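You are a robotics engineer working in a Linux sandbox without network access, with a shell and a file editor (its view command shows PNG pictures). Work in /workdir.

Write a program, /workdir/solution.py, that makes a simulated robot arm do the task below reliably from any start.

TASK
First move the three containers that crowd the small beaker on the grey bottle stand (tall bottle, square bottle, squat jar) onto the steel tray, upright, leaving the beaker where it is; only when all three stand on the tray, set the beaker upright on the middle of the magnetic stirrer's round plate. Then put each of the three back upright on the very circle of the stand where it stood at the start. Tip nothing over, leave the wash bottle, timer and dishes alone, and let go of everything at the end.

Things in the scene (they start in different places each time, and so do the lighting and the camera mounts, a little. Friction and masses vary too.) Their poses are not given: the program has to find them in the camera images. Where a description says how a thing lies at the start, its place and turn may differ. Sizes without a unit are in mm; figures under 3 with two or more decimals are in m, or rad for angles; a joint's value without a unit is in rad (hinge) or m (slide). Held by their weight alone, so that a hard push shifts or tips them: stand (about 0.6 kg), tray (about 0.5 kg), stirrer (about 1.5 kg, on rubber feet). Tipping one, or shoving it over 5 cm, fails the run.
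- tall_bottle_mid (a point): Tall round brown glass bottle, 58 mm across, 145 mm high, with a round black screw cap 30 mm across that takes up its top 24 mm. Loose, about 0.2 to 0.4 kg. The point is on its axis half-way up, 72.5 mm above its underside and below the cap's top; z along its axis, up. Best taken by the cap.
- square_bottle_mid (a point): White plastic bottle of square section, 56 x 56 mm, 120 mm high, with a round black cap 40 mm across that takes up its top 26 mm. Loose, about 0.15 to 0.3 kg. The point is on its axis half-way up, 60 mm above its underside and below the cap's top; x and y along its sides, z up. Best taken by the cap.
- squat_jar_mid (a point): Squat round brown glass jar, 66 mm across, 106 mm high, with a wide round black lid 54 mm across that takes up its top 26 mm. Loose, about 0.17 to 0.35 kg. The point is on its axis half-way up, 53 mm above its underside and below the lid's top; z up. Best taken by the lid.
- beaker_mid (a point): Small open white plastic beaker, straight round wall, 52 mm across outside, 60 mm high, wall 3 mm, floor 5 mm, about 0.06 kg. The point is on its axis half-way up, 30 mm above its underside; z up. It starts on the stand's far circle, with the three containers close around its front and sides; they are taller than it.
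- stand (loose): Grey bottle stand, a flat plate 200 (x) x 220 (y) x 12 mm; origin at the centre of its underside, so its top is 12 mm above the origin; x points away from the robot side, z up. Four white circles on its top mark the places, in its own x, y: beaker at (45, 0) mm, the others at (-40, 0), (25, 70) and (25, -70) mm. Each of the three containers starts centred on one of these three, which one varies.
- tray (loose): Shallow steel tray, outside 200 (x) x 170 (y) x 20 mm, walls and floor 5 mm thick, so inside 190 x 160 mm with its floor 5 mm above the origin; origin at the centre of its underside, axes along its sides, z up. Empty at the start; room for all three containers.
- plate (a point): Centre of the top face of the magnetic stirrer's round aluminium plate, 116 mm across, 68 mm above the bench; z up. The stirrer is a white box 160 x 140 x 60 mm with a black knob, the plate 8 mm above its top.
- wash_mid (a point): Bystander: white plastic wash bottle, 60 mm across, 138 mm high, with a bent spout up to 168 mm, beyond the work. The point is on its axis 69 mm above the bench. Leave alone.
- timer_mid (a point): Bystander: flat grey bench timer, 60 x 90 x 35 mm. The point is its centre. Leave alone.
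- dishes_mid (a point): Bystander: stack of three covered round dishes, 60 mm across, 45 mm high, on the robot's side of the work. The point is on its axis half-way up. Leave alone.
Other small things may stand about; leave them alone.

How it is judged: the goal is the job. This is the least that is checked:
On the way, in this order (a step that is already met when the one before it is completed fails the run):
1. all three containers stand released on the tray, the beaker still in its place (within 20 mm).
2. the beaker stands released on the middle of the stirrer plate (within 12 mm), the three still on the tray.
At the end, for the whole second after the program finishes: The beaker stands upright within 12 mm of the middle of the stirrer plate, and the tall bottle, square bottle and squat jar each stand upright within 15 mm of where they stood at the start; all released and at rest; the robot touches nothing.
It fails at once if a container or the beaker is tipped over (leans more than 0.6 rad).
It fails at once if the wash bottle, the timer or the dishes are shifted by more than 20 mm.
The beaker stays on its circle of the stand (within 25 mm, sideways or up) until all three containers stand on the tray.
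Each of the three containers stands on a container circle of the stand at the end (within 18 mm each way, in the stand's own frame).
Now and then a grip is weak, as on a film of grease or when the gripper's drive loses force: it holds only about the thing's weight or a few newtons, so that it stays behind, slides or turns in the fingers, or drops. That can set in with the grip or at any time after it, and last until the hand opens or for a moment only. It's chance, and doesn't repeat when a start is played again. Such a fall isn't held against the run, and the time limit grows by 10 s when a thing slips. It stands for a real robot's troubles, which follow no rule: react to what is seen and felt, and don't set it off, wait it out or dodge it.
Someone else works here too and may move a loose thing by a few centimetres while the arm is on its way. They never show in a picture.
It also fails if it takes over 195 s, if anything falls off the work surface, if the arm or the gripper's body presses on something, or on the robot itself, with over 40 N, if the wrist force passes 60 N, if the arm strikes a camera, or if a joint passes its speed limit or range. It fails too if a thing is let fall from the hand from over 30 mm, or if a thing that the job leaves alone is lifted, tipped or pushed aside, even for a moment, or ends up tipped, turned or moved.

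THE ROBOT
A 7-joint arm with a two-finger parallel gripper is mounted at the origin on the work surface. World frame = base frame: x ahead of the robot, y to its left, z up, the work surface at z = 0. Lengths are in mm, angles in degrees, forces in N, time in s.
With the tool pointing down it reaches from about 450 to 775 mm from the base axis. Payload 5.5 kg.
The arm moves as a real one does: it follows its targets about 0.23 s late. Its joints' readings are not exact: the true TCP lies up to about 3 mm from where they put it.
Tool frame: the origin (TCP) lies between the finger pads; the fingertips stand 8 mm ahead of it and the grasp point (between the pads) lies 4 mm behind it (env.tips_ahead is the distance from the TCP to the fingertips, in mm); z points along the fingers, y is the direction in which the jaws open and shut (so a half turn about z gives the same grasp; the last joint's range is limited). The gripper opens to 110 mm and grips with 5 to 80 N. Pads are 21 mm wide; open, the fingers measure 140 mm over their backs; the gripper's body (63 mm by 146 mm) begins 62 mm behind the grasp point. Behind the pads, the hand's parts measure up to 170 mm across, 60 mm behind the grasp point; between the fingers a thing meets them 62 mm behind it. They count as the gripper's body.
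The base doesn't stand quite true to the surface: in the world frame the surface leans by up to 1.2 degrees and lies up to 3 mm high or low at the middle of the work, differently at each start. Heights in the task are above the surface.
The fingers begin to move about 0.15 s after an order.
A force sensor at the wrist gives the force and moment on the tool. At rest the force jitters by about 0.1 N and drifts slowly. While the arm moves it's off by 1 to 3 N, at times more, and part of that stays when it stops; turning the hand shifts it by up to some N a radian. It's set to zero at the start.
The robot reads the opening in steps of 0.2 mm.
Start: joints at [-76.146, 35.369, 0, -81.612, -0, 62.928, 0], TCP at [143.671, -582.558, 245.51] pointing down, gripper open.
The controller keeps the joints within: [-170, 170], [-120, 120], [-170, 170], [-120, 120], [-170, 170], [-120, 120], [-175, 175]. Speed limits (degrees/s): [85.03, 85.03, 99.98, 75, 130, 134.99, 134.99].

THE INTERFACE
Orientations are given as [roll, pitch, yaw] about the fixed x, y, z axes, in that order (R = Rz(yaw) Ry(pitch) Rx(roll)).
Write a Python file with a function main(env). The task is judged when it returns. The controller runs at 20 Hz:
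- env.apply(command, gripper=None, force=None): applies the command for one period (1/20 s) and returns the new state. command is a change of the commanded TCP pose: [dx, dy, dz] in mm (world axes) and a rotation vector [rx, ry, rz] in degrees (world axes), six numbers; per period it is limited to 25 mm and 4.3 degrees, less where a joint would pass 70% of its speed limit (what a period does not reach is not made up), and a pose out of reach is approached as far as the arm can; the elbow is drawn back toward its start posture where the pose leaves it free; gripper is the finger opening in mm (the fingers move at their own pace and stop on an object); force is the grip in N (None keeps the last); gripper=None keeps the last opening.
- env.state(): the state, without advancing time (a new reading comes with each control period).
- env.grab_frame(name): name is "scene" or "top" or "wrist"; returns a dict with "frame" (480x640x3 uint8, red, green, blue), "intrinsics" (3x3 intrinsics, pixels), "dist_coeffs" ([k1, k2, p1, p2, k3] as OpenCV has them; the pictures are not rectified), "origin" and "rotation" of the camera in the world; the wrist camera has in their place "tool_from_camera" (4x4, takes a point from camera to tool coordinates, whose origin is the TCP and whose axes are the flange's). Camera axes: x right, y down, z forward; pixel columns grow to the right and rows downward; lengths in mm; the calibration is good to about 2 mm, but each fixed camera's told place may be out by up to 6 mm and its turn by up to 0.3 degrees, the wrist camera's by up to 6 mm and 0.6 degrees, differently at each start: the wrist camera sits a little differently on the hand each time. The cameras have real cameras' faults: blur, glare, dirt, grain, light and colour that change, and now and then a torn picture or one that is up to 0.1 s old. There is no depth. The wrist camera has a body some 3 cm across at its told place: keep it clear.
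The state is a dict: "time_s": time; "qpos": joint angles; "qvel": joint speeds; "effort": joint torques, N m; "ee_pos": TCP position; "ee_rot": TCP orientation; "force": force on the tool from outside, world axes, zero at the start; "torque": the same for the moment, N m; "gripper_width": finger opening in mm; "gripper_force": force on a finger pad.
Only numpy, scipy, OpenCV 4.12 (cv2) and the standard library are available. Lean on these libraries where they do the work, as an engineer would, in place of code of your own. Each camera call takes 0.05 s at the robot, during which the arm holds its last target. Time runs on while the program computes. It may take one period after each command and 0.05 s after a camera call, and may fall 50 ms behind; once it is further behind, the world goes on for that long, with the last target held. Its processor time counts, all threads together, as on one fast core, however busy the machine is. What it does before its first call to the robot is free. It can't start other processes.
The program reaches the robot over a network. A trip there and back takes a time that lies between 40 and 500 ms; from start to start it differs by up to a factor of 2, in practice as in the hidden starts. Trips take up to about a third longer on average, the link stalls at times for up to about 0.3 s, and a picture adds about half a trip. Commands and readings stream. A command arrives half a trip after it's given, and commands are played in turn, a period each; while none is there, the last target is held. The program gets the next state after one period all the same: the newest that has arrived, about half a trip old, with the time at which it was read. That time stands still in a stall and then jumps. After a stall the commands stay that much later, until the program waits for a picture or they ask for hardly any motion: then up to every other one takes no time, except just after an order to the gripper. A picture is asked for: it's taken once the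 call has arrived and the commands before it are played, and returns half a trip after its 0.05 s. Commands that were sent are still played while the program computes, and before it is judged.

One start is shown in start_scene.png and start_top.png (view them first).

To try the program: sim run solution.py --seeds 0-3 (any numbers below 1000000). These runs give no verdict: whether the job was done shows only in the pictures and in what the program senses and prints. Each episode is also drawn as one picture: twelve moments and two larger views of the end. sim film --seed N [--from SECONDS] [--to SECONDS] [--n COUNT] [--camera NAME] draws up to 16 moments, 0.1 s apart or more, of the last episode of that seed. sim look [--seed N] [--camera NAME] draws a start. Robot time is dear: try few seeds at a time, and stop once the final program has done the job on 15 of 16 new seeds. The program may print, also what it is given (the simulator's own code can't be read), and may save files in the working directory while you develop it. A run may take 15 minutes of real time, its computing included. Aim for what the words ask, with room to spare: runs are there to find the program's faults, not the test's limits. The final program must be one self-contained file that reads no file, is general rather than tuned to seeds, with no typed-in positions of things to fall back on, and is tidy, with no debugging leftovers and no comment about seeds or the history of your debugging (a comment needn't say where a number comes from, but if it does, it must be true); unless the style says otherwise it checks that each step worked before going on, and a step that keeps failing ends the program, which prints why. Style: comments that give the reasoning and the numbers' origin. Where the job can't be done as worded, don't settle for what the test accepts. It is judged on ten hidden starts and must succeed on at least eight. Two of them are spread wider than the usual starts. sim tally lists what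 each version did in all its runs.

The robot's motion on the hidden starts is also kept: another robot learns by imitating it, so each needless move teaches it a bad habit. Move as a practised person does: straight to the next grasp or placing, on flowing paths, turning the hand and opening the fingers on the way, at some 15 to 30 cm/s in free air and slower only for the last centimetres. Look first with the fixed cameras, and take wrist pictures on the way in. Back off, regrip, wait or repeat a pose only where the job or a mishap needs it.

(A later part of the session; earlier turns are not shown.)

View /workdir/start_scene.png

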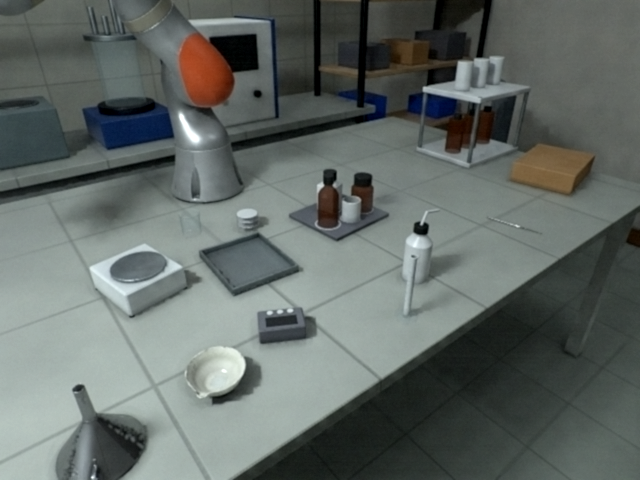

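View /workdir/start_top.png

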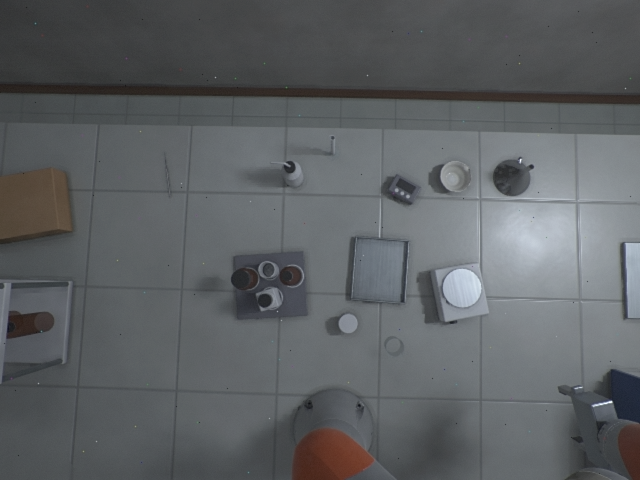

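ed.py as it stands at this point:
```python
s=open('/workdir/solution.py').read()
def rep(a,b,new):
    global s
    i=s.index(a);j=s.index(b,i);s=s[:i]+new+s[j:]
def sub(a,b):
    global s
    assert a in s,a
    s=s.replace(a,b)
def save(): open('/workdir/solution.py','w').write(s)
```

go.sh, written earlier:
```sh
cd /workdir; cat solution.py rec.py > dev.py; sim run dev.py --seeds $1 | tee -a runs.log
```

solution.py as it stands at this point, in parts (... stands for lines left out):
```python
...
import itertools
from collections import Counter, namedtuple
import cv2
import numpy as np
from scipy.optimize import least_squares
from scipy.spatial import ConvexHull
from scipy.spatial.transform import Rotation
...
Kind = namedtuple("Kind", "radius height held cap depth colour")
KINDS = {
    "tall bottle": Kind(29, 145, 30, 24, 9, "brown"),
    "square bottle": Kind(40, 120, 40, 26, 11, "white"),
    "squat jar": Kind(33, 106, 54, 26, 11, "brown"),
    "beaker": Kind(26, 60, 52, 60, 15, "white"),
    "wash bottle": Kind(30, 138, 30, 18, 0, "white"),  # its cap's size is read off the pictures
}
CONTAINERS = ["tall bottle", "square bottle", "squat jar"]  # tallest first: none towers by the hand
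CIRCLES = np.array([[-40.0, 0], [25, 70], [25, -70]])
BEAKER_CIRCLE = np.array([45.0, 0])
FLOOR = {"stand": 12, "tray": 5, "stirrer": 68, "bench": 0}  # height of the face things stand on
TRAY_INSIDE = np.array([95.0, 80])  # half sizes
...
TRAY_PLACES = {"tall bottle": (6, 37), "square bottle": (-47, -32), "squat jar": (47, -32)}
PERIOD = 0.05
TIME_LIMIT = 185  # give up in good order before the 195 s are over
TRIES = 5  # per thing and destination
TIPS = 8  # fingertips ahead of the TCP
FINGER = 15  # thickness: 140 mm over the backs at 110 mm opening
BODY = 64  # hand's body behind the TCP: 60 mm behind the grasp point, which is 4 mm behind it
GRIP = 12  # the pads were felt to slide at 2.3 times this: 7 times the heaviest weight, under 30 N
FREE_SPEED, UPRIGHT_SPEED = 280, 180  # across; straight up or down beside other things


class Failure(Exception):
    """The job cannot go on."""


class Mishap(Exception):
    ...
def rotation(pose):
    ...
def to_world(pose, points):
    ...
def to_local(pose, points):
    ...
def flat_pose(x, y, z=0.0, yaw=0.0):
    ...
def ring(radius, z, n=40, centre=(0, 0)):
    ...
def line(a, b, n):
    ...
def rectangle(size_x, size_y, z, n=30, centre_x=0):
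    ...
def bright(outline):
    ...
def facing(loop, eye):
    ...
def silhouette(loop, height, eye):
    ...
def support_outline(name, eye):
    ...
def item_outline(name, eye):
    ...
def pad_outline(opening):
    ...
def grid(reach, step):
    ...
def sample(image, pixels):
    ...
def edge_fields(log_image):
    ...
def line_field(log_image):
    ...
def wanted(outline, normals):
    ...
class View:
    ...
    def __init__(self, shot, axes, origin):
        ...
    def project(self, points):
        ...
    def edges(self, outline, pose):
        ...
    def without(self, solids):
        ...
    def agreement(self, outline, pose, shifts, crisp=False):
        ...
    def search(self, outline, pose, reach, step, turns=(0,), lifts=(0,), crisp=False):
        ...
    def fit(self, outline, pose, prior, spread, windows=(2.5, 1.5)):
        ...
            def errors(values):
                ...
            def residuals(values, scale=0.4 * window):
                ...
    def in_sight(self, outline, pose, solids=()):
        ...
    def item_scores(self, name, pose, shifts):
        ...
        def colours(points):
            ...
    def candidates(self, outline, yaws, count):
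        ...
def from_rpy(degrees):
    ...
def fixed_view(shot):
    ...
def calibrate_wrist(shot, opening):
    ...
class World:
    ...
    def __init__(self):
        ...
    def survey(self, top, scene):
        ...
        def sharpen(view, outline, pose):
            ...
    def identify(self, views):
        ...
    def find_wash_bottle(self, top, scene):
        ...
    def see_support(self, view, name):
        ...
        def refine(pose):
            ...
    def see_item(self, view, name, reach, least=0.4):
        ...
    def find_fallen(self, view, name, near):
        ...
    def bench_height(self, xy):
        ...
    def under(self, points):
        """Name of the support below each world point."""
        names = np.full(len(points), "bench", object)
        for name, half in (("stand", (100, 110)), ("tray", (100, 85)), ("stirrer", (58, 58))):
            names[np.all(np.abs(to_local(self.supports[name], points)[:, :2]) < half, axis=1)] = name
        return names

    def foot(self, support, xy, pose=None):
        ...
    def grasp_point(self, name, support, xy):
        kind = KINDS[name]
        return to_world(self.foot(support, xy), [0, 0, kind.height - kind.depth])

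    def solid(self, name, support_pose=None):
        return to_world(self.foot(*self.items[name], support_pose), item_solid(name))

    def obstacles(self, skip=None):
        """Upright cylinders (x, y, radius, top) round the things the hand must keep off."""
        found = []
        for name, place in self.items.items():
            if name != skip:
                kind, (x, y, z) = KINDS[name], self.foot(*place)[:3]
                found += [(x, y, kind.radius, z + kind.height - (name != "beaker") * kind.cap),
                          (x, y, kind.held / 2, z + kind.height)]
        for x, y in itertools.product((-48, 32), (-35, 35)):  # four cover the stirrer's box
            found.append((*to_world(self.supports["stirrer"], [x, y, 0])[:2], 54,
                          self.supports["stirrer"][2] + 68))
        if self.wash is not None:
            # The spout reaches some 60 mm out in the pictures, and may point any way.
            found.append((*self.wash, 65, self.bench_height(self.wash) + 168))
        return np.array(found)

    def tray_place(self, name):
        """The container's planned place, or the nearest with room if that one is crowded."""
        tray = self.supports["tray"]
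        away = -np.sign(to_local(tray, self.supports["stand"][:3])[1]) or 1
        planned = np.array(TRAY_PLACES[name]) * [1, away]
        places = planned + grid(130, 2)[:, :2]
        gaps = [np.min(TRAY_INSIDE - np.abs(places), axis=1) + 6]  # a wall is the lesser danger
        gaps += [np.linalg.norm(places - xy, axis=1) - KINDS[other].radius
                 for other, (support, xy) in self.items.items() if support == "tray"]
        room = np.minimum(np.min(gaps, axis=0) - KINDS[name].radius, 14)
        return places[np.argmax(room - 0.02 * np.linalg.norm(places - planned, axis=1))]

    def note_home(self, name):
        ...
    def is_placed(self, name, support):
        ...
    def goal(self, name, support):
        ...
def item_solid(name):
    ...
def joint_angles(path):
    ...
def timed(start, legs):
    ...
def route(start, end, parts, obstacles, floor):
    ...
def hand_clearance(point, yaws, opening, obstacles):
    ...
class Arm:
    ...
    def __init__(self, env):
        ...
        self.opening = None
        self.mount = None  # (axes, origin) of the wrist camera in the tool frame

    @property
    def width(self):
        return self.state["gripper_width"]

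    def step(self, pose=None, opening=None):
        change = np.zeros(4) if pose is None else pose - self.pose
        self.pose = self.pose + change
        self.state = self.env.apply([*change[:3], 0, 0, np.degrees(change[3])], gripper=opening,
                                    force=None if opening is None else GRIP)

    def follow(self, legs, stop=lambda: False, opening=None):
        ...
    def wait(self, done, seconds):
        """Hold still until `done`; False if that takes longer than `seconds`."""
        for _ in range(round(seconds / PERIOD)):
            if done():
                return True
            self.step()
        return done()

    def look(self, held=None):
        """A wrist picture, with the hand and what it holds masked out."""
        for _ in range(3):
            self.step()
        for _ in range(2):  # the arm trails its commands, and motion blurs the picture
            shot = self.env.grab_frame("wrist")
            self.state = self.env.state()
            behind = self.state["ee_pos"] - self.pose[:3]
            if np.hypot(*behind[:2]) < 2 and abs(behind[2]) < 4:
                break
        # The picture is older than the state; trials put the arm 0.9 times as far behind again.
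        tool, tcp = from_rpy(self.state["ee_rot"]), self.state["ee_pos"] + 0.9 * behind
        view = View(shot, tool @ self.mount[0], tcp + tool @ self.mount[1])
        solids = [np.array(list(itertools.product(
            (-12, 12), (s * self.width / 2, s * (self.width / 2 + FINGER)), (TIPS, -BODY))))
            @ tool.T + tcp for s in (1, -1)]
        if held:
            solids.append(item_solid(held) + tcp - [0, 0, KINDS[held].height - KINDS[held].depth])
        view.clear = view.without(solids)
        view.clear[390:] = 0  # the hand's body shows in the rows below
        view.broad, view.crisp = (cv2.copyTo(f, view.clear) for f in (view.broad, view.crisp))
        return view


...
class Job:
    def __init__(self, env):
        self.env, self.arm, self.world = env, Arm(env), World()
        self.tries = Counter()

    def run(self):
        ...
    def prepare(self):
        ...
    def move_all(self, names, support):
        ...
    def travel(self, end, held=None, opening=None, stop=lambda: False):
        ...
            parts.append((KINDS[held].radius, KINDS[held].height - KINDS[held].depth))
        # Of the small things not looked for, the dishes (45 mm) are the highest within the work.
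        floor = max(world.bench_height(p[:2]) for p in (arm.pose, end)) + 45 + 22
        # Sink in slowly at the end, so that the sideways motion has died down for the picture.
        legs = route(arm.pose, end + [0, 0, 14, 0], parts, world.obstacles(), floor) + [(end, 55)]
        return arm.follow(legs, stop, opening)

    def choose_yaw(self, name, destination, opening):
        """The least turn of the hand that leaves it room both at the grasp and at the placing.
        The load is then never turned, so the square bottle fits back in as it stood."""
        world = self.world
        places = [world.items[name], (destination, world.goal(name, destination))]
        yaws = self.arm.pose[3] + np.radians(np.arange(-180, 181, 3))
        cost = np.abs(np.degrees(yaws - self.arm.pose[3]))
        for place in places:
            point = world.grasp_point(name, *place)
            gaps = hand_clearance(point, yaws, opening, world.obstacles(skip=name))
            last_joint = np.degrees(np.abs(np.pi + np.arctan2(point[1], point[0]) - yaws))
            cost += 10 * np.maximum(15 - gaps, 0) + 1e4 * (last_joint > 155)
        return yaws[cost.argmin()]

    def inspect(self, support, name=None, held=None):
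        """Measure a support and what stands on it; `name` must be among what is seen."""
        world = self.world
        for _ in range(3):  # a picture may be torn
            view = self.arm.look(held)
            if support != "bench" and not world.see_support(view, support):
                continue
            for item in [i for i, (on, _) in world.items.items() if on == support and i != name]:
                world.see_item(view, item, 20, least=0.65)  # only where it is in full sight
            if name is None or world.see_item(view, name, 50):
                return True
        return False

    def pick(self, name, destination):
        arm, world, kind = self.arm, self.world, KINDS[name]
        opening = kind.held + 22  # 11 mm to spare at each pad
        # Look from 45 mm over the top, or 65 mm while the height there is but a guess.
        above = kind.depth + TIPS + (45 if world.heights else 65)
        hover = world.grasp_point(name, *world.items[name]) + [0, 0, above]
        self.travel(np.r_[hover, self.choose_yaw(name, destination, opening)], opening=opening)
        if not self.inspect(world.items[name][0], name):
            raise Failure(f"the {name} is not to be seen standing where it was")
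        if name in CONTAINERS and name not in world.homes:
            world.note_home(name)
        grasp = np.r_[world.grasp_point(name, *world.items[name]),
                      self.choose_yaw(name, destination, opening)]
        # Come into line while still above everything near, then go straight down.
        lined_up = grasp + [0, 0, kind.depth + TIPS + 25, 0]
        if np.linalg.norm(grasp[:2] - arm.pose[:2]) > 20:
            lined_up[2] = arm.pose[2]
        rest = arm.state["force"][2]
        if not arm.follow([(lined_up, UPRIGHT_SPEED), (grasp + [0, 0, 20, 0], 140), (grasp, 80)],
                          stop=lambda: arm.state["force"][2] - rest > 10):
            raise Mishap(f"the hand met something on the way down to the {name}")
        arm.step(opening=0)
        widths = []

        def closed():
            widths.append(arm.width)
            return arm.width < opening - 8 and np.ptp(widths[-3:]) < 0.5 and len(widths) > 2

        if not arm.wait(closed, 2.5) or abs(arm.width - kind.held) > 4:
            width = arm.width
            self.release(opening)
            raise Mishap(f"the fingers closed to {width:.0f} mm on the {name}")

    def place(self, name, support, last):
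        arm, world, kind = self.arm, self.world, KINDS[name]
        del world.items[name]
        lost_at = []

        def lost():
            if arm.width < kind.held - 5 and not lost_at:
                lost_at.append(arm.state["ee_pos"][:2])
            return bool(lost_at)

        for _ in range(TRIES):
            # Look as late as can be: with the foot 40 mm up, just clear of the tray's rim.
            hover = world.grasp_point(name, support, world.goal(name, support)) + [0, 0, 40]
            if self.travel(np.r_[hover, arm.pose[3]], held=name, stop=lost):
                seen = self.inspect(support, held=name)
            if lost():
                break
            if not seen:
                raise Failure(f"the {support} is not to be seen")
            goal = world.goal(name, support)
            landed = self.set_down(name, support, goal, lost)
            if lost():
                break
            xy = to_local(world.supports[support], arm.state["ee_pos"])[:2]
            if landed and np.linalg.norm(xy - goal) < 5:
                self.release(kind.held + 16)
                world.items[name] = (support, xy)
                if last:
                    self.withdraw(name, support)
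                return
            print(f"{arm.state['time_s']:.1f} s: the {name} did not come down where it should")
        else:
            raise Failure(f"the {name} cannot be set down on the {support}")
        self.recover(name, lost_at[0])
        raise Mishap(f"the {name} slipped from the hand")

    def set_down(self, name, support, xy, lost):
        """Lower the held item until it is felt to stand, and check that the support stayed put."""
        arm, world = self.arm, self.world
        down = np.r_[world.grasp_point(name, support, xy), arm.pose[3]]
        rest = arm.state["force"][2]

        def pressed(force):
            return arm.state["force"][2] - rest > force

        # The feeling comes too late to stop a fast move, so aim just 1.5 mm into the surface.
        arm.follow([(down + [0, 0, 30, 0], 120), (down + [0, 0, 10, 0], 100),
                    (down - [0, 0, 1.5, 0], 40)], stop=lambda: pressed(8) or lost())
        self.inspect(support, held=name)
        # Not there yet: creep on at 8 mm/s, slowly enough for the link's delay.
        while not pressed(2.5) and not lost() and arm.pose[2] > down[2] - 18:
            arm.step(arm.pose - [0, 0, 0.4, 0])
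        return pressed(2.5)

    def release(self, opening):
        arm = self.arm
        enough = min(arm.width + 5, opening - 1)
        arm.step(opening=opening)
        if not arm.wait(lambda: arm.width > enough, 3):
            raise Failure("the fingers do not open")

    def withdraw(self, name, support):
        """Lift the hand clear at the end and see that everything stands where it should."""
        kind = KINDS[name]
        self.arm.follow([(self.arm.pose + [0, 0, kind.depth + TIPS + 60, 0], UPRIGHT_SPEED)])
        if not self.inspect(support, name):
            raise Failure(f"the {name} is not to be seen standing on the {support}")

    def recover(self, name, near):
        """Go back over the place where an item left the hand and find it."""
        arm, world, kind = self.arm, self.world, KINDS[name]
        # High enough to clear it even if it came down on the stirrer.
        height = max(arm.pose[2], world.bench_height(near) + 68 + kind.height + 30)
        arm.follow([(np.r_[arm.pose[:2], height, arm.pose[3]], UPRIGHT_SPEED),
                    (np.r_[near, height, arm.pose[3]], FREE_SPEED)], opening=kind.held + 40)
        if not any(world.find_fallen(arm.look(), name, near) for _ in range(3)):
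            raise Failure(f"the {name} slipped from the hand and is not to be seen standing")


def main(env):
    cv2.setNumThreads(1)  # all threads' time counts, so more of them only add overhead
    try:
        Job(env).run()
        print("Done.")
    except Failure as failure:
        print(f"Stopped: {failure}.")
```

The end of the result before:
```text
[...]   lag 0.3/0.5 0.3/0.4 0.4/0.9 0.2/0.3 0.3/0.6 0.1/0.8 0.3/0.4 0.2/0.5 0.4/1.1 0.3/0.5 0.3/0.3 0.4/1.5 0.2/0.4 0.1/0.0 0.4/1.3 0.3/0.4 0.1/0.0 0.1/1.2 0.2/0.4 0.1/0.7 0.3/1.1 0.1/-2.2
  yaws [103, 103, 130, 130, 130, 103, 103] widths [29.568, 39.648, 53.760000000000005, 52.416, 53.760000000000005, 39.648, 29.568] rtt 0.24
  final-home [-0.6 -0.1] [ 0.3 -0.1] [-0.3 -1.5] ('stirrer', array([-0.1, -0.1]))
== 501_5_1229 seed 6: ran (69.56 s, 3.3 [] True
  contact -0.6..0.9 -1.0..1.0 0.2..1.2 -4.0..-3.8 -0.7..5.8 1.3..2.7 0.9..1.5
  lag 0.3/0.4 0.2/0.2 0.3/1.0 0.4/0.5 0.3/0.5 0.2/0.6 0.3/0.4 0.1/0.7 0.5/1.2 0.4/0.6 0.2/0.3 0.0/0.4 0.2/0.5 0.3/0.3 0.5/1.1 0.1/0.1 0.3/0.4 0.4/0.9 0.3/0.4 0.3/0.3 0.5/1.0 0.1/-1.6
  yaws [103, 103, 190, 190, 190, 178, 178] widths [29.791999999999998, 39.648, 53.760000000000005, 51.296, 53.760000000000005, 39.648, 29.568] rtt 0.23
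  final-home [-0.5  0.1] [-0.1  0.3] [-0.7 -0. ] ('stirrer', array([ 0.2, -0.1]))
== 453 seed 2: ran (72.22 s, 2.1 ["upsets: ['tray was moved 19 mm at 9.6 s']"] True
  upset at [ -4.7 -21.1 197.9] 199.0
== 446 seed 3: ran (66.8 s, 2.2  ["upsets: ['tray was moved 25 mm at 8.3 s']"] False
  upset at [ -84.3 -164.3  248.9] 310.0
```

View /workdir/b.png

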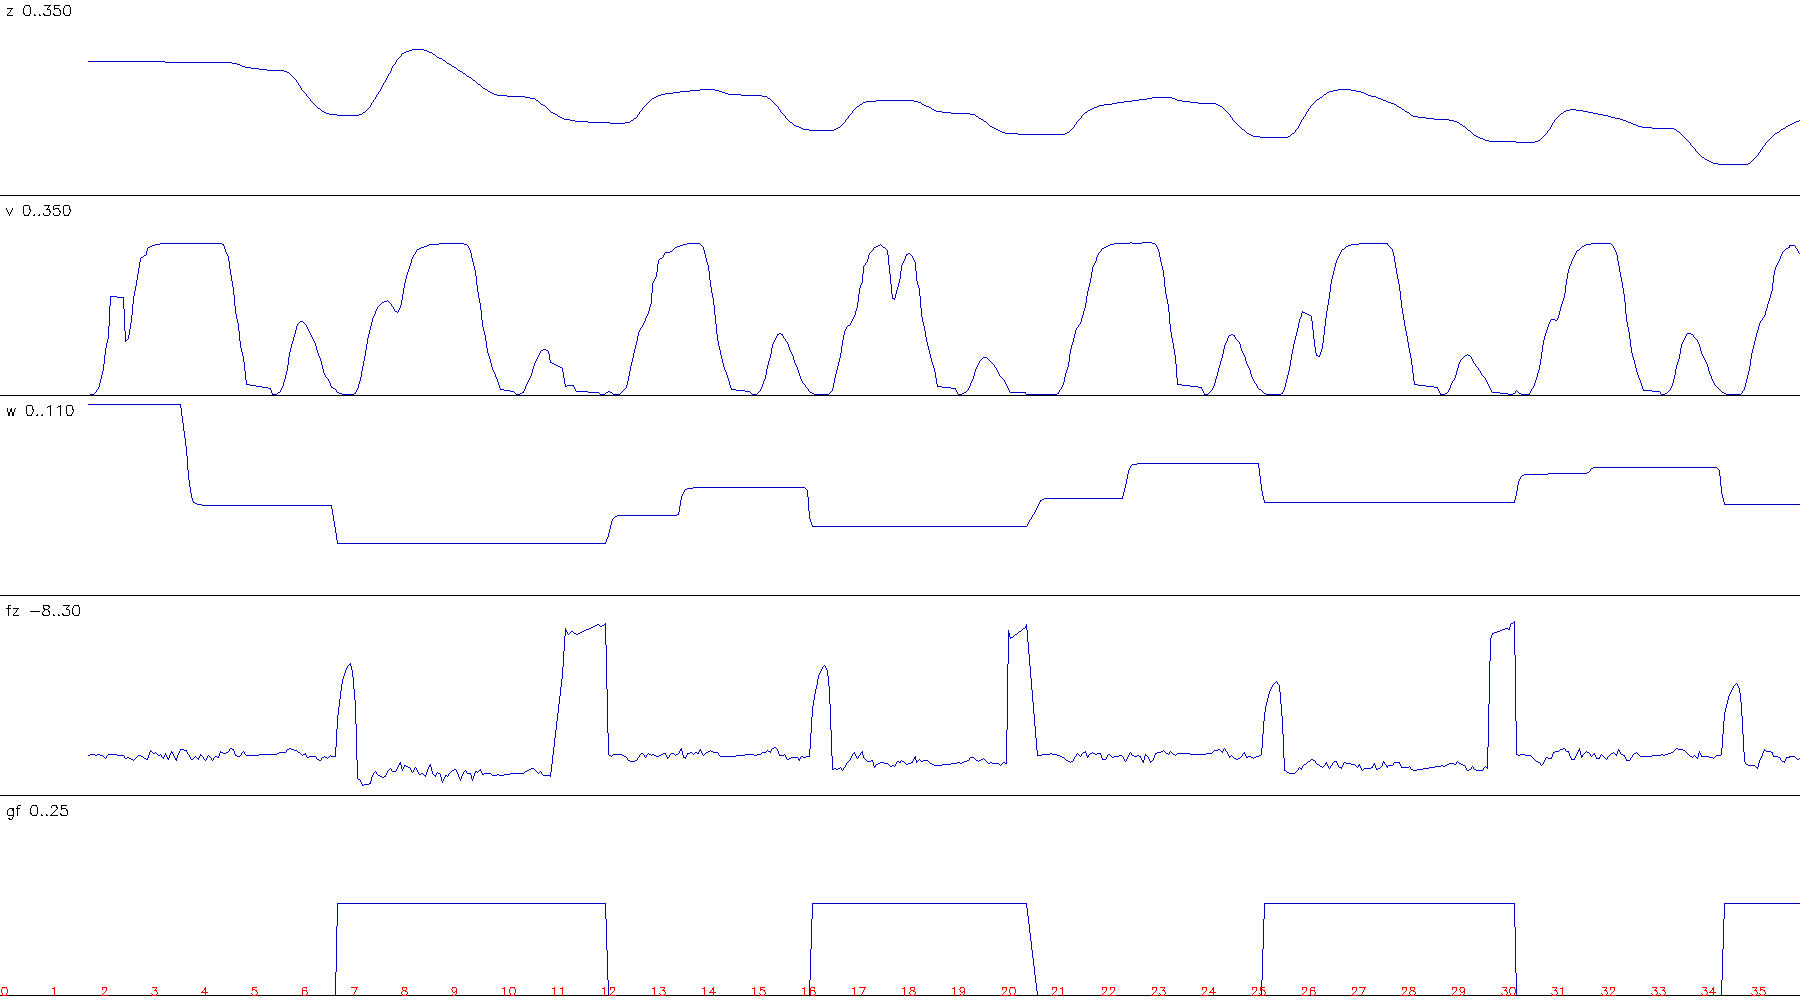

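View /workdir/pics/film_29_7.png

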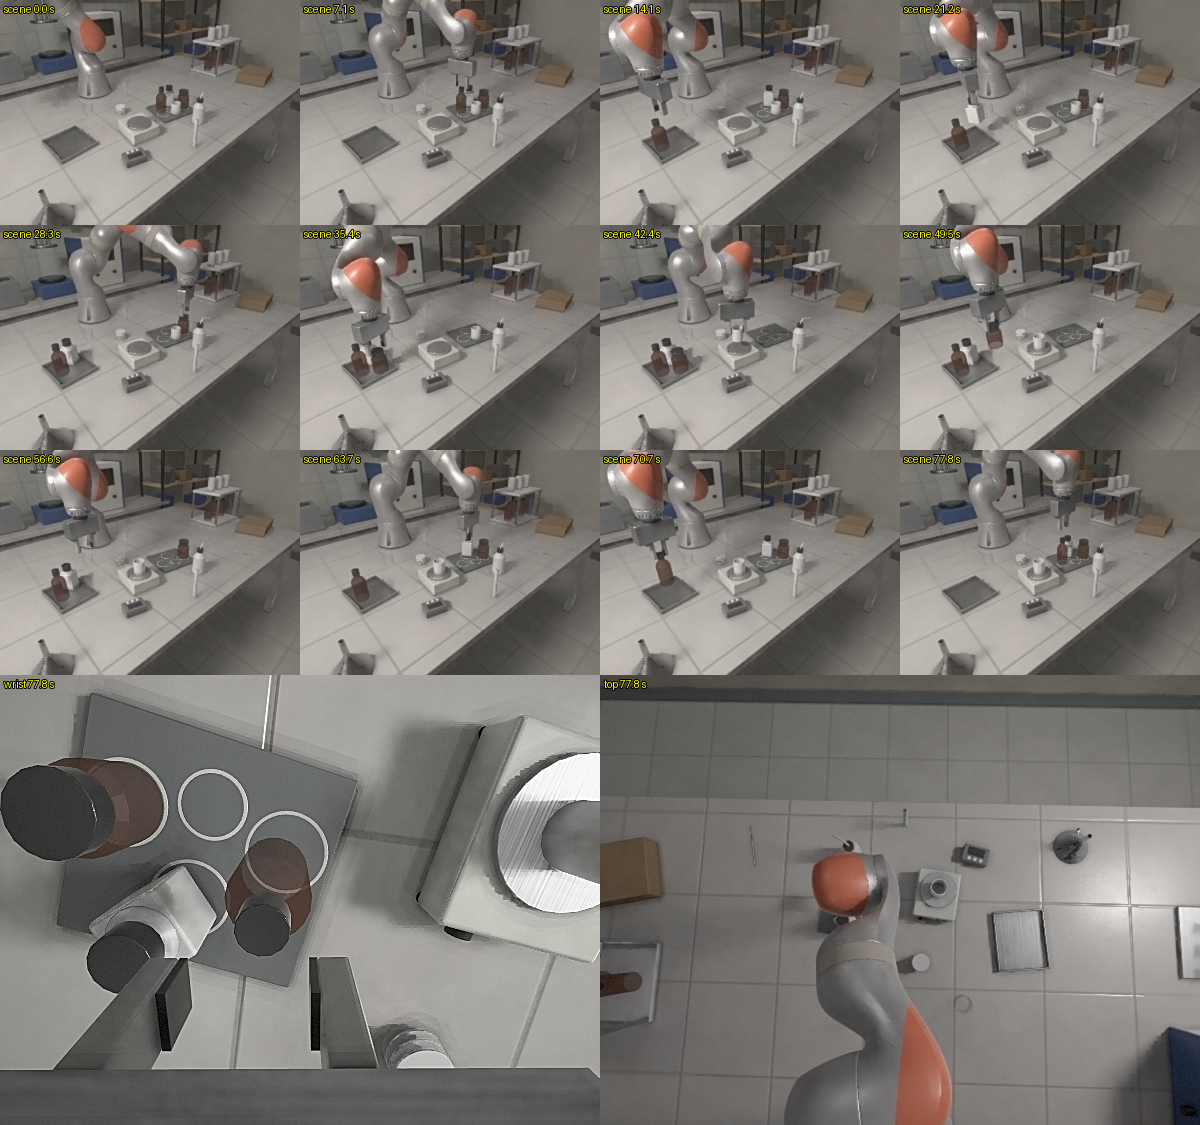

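```bash
cd /workdir; python3 - <<'E'
from ed import *
sub('''    def obstacles(self, skip=None):''','''    def obstacles(self, skip=None, items=None):''')
sub("for name, place in self.items.items():\n            if name != skip","for name, place in (items or self.items).items():\n            if name != skip")
rep('    def tray_place','        places = planned + grid','''    def planned_place(self, name):
        tray = self.supports["tray"]
        away = -np.sign(to_local(tray, self.supports["stand"][:3])[1]) or 1
        return np.array(TRAY_PLACES[name]) * [1, away]

    def tray_place(self, name):
        """The container's planned place, or the nearest with room if that one is crowded."""
        planned = self.planned_place(name)
''')
sub('''for other, (support, xy) in self.items.items() if support == "tray"]''','''for other, (support, xy) in self.items.items()
                 if support == "tray" and other != name]''')
sub('("stirrer", (58, 58))','("stirrer", (78, 70))')
sub('''        for _ in range(3):
            self.step()
        for _ in range(2):''','''        self.step()
        for _ in range(2):''')
sub('''        self.tries = Counter()
''','''        self.tries = Counter()
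        self.yaws = {}  # item: the hand's yaw when it was last gripped
''')
rep('    def choose_yaw','    def inspect','''    def choose_yaw(self, name, destination, opening):
        """The least turn of the hand that leaves it room both at the grasp and at the placing.

        The load is then never turned, and the way back is made at the yaw of the way out: the
        square bottle fits back in as it stood, and what is left of the camera's error cancels.
        """
        world = self.world
        grasps = [(world.grasp_point(name, *place), opening, world.obstacles(skip=name))
                  for place in (world.items[name], (destination, world.goal(name, destination)))]
        if destination == "tray":
            # The jar comes last and has the least room, so turn for it now, once and for all.
            jar, full = CONTAINERS[-1], {n: ("tray", world.planned_place(n)) for n in CONTAINERS}
            grasps.append((world.grasp_point(jar, *full[jar]), KINDS[jar].held + SPARE,
                           world.obstacles(jar, full)))
        turns = np.arange(-180, 181, 3)
        yaws = self.yaws.get(name, self.arm.pose[3]) + np.radians(turns)
        cost = np.abs(turns) / 10  # 10 degrees of turn are worth 1 mm of the 12 mm of room wanted
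        for point, width, obstacles in grasps:
            last_joint = np.degrees(np.abs(np.pi + np.arctan2(point[1], point[0]) - yaws))
            cost += np.maximum(12 - hand_clearance(point, yaws, width, obstacles), 0)
            cost += 1e3 * (last_joint > 155)
        return yaws[cost.argmin()]

''')
sub("FREE_SPEED, UPRIGHT","SPARE = 22  # opening beyond what is gripped: 11 mm at each pad, several times the aim's error\nFREE_SPEED, UPRIGHT")
rep('    def pick(','def main(','''    def pick(self, name, destination):
        arm, world, kind = self.arm, self.world, KINDS[name]
        opening = kind.held + SPARE
        # Look from 45 mm over the top, or 65 mm while the height there is but a guess.
        above = kind.depth + TIPS + (45 if world.heights else 65)
        hover = world.grasp_point(name, *world.items[name]) + [0, 0, above]
        self.travel(np.r_[hover, self.choose_yaw(name, destination, opening)], opening=opening)
        if not self.inspect(world.items[name][0], name):
            self.recover(name, hover[:2])
            raise Mishap(f"the {name} was not where it had been seen")
        if name in CONTAINERS and name not in world.homes:
            world.note_home(name)
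        grasp = np.r_[world.grasp_point(name, *world.items[name]),
                      self.choose_yaw(name, destination, opening)]
        # Come into line while still above everything near, then go straight down.
        lined_up = grasp + [0, 0, kind.depth + TIPS + 25, 0]
        if np.hypot(*(grasp - arm.pose)[:2]) > 20 or abs(grasp[3] - arm.pose[3]) > 0.2:
            lined_up[2] = arm.pose[2]
        rest = arm.force
        if not arm.follow([(lined_up, UPRIGHT_SPEED), (grasp + [0, 0, 20, 0], 150), (grasp, 80)],
                          stop=lambda: arm.force - rest > 10):
            raise Mishap(f"the hand met something on the way down to the {name}")
        self.grip(name, opening)
        self.yaws[name] = grasp[3]

    def grip(self, name, opening):
        arm, size = self.arm, KINDS[name].held
        for _ in range(2):  # the fingers are quicker than the arm, which is still sinking
            arm.step()
        arm.step(opening=0)

        def firm():
            return abs(arm.width - size) < 3 and arm.state["gripper_force"] > GRIP / 2

        arm.wait(lambda: firm() or arm.width < size - 5, 1.5)
        if not firm():
            felt = f"{arm.width:.0f} mm and {arm.state['gripper_force']:.0f} N"
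            self.release(opening)
            raise Mishap(f"the grip on the {name} came to {felt}")

    def place(self, name, support, last):
        arm, world, kind = self.arm, self.world, KINDS[name]
        del world.items[name]
        lost_at = []

        def lost():
            if arm.width < kind.held - 5 and not lost_at:
                lost_at.append(arm.state["ee_pos"][:2])
            return bool(lost_at)

        for _ in range(TRIES):
            # Look as late as can be, for things may be moved while the arm is on its way: with
            # the foot 32 mm up, it clears the tray's rim (15) on a bench 11 mm higher than thought.
            hover = world.grasp_point(name, support, world.goal(name, support)) + [0, 0, 32]
            arrived = self.travel(np.r_[hover, arm.pose[3]], held=name, stop=lost)
            seen = arrived and self.inspect(support, held=name)
            if lost():
                break
            if not seen:
                raise Failure(f"the {support} is not to be seen")
            goal = world.goal(name, support)
            landed = self.set_down(name, support, goal, lost)
            if lost():
                break
            # On the tray there is more than 8 mm of room all round; the other places have 12 or 15.
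            xy = to_local(world.supports[support], arm.state["ee_pos"])[:2]
            if landed and np.linalg.norm(xy - goal) < (8 if support == "tray" else 5):
                self.release(kind.held + 16)
                world.items[name] = (support, xy)
                if last:
                    self.withdraw(name, support)
                return
            print(f"{arm.state['time_s']:.1f} s: the {name} did not come down where it should")
        else:
            raise Failure(f"the {name} cannot be set down on the {support}")
        self.recover(name, lost_at[0])
        raise Mishap(f"the {name} slipped from the hand")

    def set_down(self, name, support, xy, lost):
        """Lower the held item until it is felt to stand, and see whether the support stayed put."""
        arm, world = self.arm, self.world
        down = np.r_[world.grasp_point(name, support, xy), arm.pose[3]]
        rest = arm.force
        # Come into line above the tray's rim. The feeling comes too late to stop the move,
        # so aim just 1.5 mm into the surface; the pads give way by that much.
        over = np.clip(arm.pose[2] - down[2], 22, 26)
        arm.follow([(down + [0, 0, over, 0], 100), (down + [0, 0, 8, 0], 90),
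                    (down - [0, 0, 1.5, 0], 40)], stop=lambda: arm.force - rest > 8 or lost())
        arm.wait(lambda: False, 0.1)
        self.inspect(support, held=name)

        def landed():
            return arm.force - rest > 2.5  # above the sensor's drift, below a weight and its friction

        # Not there yet: creep on at 8 mm/s, slowly enough for the link's delay.
        while not landed() and not lost() and arm.pose[2] > down[2] - 18:
            arm.step(arm.pose - [0, 0, 0.4, 0])
        return landed()

    def release(self, opening):
        arm = self.arm
        enough = min(max(arm.width + 5, opening - 10), opening - 1)
        arm.step(opening=opening)
        if not arm.wait(lambda: arm.width > enough, 3):
            raise Failure("the fingers do not open")

    def withdraw(self, name, support):
        """Lift the hand clear at the end and see that everything stands where it should."""
        kind = KINDS[name]
        self.arm.follow([(self.arm.pose + [0, 0, kind.depth + TIPS + 60, 0], UPRIGHT_SPEED)])
        if not self.inspect(support, name):
            raise Failure(f"the {name} is not to be seen standing on the {support}")

    def recover(self, name, near):
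        """Find an item that slipped or is missing, from higher above the place it was last at."""
        arm, world = self.arm, self.world
        # High enough to clear even the tall bottle on the stirrer.
        above = np.r_[near, max(arm.pose[2], world.bench_height(near) + 68 + 145 + 30), arm.pose[3]]
        arm.follow([(np.r_[arm.pose[:2], above[2:]], UPRIGHT_SPEED), (above, FREE_SPEED),
                    (above - [0, 0, 10, 0], 55)], opening=KINDS[name].held + SPARE)
        for _ in range(3):
            view = arm.look()
            if not world.homes:  # nothing moved yet: the fixed cameras mixed the containers up
                if world.see_support(view, "stand"):
                    world.identify([(view, world.supports["stand"])])
                    return
            elif world.find_fallen(view, name, near):
                return
        raise Failure(f"the {name} is not to be seen standing anywhere near")


''')
sub('''    def step(self''','''    @property
    def force(self):
        """Upward force on the hand."""
        return self.state["force"][2]

    def step(self''')
save()
E
python3 an.py 486 >/dev/null; python3 -c "
import cv2;cv2.imwrite('/workdir/b.png',cv2.resize(cv2.imread('/workdir/a.png')[:400,500:1500],None,fx=1.8,fy=1.8))"; mv d/r*.pkl old/; bash go.sh 9-16;  python3 su.py $(ls d/r*.pkl | sed 's/d\/r//;s/.pkl//')
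```

View /workdir/b.png

```text
seed 9: ran (83.08 s, 3.22 s of it while the program computed)
  peaks (forces smoothed over 0.04 s; joint_speed as a share of its limit): {'wrist_N': 26.7, 'joint_speed': 0.57}; upsets: ['tray was moved 22 mm at 11.1 s']
  printed:
    The square bottle starts 17 mm off its circle and goes back 12 mm off it.
    Done.
    rec 473_31_1238
seed 10: ran (87.79 s, 3.13 s of it while the program computed)
  peaks (forces smoothed over 0.04 s; joint_speed as a share of its limit): {'wrist_N': 26.79, 'joint_speed': 0.54}
  printed:
    Done.
    rec 500_4_1245
seed 11: ran (77.04 s, 3.1 s of it while the program computed)
  peaks (forces smoothed over 0.04 s; joint_speed as a share of its limit): {'wrist_N': 28.43, 'joint_speed': 0.43}
  printed:
    Done.
    rec 443_23_1239
seed 12: ran (82.1 s, 3.19 s of it while the program computed)
  peaks (forces smoothed over 0.04 s; joint_speed as a share of its limit): {'wrist_N': 29.22, 'joint_speed': 0.55}
  printed:
    Done.
    rec 449_42_1225
seed 13: ran (81.62 s, 3.1 s of it while the program computed)
  peaks (forces smoothed over 0.04 s; joint_speed as a share of its limit): {'wrist_N': 27.25, 'joint_speed': 0.48}; upsets: ['tray was moved 32 mm at 11.2 s']
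  printed:
    Done.
    rec 495_14_1240
seed 14: ran (82.7 s, 3.04 s of it while the program computed)
  peaks (forces smoothed over 0.04 s; joint_speed as a share of its limit): {'wrist_N': 27.98, 'joint_speed': 0.59}
  printed:
    The squat jar starts 11 mm off its circle and goes back 8 mm off it.
    Done.
    rec 466_32_1229
seed 15: ran (72.93 s, 3.27 s of it while the program computed)
  peaks (forces smoothed over 0.04 s; joint_speed as a share of its limit): {'wrist_N': 24.79, 'joint_speed': 0.46}
  printed:
    The squat jar starts 8 mm off its circle and goes back 7 mm off it.
    Done.
    rec 449_8_1235
seed 16: ran (80.08 s, 3.09 s of it while the program computed)
  peaks (forces smoothed over 0.04 s; joint_speed as a share of its limit): {'wrist_N': 23.97, 'joint_speed': 0.5}; upsets: ['tray was moved 20 mm at 3.4 s']
  printed:
    The square bottle starts 27 mm off its circle and goes back 15 mm off it.
    Done.
    rec 461_11_1238
seed 9 drawn, picture: /workdir/pics/film_37_9.png
seed 10 drawn, picture: /workdir/pics/film_37_10.png
seed 11 drawn, picture: /workdir/pics/film_37_11.png
seed 12 drawn, picture: /workdir/pics/film_37_12.png
seed 13 drawn, picture: /workdir/pics/film_37_13.png
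seed 14 drawn, picture: /workdir/pics/film_37_14.png
seed 15 drawn, picture: /workdir/pics/film_37_15.png
seed 16 drawn, picture: /workdir/pics/film_37_16.png
8 run
== 443_23_1239 seed 11: ran (77.04 s, 3. [] True
  contact -0.3..0.8 -0.9..0.3 -0.8..1.3 1.1..1.8 1.3..2.8 1.8..3.1 0.8..2.0
  lag 1.0/1.3 0.4/1.2 0.5/1.2 0.9/1.3 0.3/0.9 0.1/0.6 0.5/0.7 0.4/1.1 0.1/0.8 0.4/0.9 1.0/1.2 0.5/1.5 0.8/1.1 0.6/1.5 0.4/1.4 0.7/0.9 0.3/0.7 0.4/1.2 0.6/0.8 0.3/1.5 0.5/1.4 0.1/-3.4
  yaws [124, 133, 133, 133, 133, 133, 124] widths [29.568, 39.648, 53.760000000000005, 51.968, 53.760000000000005, 39.648, 29.568] rtt 0.25
  final-home [-0.   0.1] [ 0.5 -1.2] [ 0.9 -0.4] ('stirrer', array([-0.2, -0.6]))
== 449_42_1225 seed 12: ran (82.1 s, 3.1 [] True
  contact -2.4..-2.1 -3.3..-3.0 -3.7..-3.4 -0.9..1.2 2.6..3.8 1.4..2.6 1.2..2.9
  lag 0.6/0.8 0.4/1.3 0.1/0.4 0.8/1.1 0.3/1.2 0.1/0.2 0.4/0.7 0.2/1.2 0.1/0.1 0.9/1.3 0.7/0.8 0.1/0.7 0.5/0.7 0.4/1.5 0.4/1.3 0.5/0.7 0.3/1.3 0.6/1.4 0.7/1.0 0.2/0.7 0.5/1.2 0.1/-3.7
  yaws [184, 184, 184, 184, 184, 184, 184] widths [29.791999999999998, 39.872, 53.760000000000005, 51.519999999999996, 53.760000000000005, 39.648, 29.791999999999998] rtt 0.27
  final-home [ 0.4 -0.1] [-0.7 -0.2] [-1.  1.] ('stirrer', array([-0.4, -0. ]))
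== 449_8_1235 seed 15: ran (72.93 s, 3. [] True
  contact -2.4..-2.2 -0.7..0.7 1.4..2.9 -2.4..-2.2 -0.7..0.6 -0.6..2.2 -0.2..2.4
  lag 0.9/1.2 0.5/1.4 0.1/0.2 0.8/1.1 0.4/1.2 0.3/1.1 0.8/1.2 0.1/2.0* 0.5/1.2 0.3/0.5 1.4/1.6 0.0/0.4 0.6/0.8 0.4/1.2 0.3/1.0 0.5/0.6 0.1/1.5 0.3/1.0 0.9/1.0 0.5/1.4 0.4/1.1 0.2/-4.2*
  yaws [127, 127, 127, 127, 127, 127, 127] widths [29.791999999999998, 39.648, 53.760000000000005, 52.192, 53.760000000000005, 39.648, 29.791999999999998] rtt 0.21
  final-home [ 0.5 -0.4] [0.5 0.5] [1.5 0.7] ('stirrer', array([0.1, 0.6]))
== 461_11_1238 seed 16: ran (80.08 s, 3. ["upsets: ['tray was moved 20 mm at 3.4 s']"] True
  upset at [-117.8   75.4  245. ] 282.0
  contact -0.4..1.8 -0.8..1.1 -0.8..0.2 -6.6..-6.1 0.9..2.0 0.7..2.3 -0.6..0.2
  lag 0.7/0.9 0.4/1.4 0.4/1.3 1.0/1.3 0.4/1.3 0.2/1.0 0.9/1.2 0.1/1.3 0.3/0.8 0.7/1.0 0.5/0.8 0.1/0.5 0.6/1.0 0.5/1.6 0.3/1.0 0.8/1.2 0.4/1.2 0.4/1.0 0.5/0.8 0.1/1.3 0.4/0.9 0.1/-4.2*
  yaws [58, 49, 58, 58, 58, 49, 58] widths [29.568, 39.648, 53.760000000000005, 52.64, 53.760000000000005, 39.648, 29.568] rtt 0.22
  final-home [ 0.1 -0.9] [-0.1  0. ] [0.4 0.5] ('stirrer', array([-0.3, -0.5]))
== 466_32_1229 seed 14: ran (82.7 s, 3.0 [] True
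  contact none -0.9..1.1 -0.7..1.7 -0.7..2.5 -0.8..5.4 -0.8..2.3 1.8..2.5
  lag 0.6/0.9 0.3/0.8 0.1/0.2 0.2/0.5 0.4/1.3 0.1/0.7 0.6/0.9 0.1/0.9 0.1/0.9 0.7/1.1 0.7/0.9 0.4/1.2 0.5/0.9 0.4/1.1 0.2/1.0 0.7/0.9 0.4/1.2 0.3/0.8 0.5/0.8 0.3/1.1 0.4/1.2 0.2/-3.7
  yaws [136, 139, 139, 139, 139, 142, 136] widths [29.791999999999998, 39.648, 53.760000000000005, 50.624, 53.760000000000005, 39.648, 29.568] rtt 0.27
  final-home [-1.1  0.8] [ 0.4 -0. ] [ 1.8 -0.7] ('stirrer', array([-0. ,  0.4]))
== 473_31_1238 seed 9: ran (83.08 s, 3.2 ["upsets: ['tray was moved 22 mm at 11.1 s']"] True
  upset at [ 14.8  -6.6 202.8] 203.0
  contact 2.7..3.8 1.0..1.6 0.4..0.8 0.5..1.3 0.3..0.6 0.5..1.9 -0.8..1.1
  lag 1.0/1.5 0.3/1.0 0.4/1.3 0.6/0.8 0.4/0.9 0.1/0.9 0.5/0.7 0.5/1.3 0.4/0.9 0.9/1.3 0.5/1.4 0.3/1.3 0.8/1.1 0.4/0.9 0.5/1.3 0.7/1.0 0.5/1.1 0.2/1.1 0.7/0.9 0.5/1.5 0.2/0.8 0.1/-3.7
  yaws [55, 64, 64, 64, 64, 73, 55] widths [29.568, 39.648, 53.760000000000005, 52.192, 53.760000000000005, 39.648, 29.568] rtt 0.22
  final-home [ 0. -1.] [-0.4 -0.7] [-0.3  0.1] ('stirrer', array([-0.8,  0.2]))
== 495_14_1240 seed 13: ran (81.62 s, 3. ["upsets: ['tray was moved 32 mm at 11.2 s']"] True
  upset at [-17.4 132.2 232. ] 268.0
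  contact -1.0..3.3 -0.9..1.5 -0.3..1.2 -1.8..-1.7 -0.6..1.4 -1.0..0.6 -0.6..1.3
  lag 0.6/0.8 0.4/1.0 0.2/0.6 0.5/0.8 0.3/0.9 0.1/0.6 0.6/0.9 0.1/1.1 0.6/1.3 1.1/1.5 0.6/0.8 0.1/0.3 1.0/1.3 0.4/1.4 0.1/0.9 0.6/0.8 0.2/1.1 0.2/0.6 0.7/0.9 0.1/1.4 0.6/1.1 0.1/-3.3
  yaws [181, 181, 181, 181, 181, 178, 181] widths [29.791999999999998, 39.648, 53.760000000000005, 52.64, 53.760000000000005, 39.648, 29.568] rtt 0.28
  final-home [-0.4  0.3] [-0.4  1.5] [-0.6  0.6] ('stirrer', array([ 0.1, -0.1]))
== 500_4_1245 seed 10: ran (87.79 s, 3. [] True
  contact -2.2..-2.1 -1.3..-1.3 -3.1..-2.8 3.0..5.0 0.8..1.4 -0.9..0.2 2.6..3.8
  lag 0.6/0.8 0.4/1.2 0.1/0.3 0.5/0.7 0.3/1.2 0.1/0.3 0.9/1.2 0.1/2.2 0.1/0.2 0.9/1.3 0.5/0.6 0.5/1.1 0.7/1.0 0.6/1.5 0.4/1.1 0.9/1.1 0.1/0.4 0.1/0.6 0.7/1.0 0.4/1.1 0.7/1.2 0.2/-3.9
  yaws [61, 67, 196, 196, 196, 70, 61] widths [29.791999999999998, 39.872, 53.760000000000005, 52.64, 53.760000000000005, 39.648, 29.568] rtt 0.23
  final-home [1.  1.1] [-0.3  0.2] [-1.2  0.9] ('stirrer', array([ 0.7, -0.8]))
```

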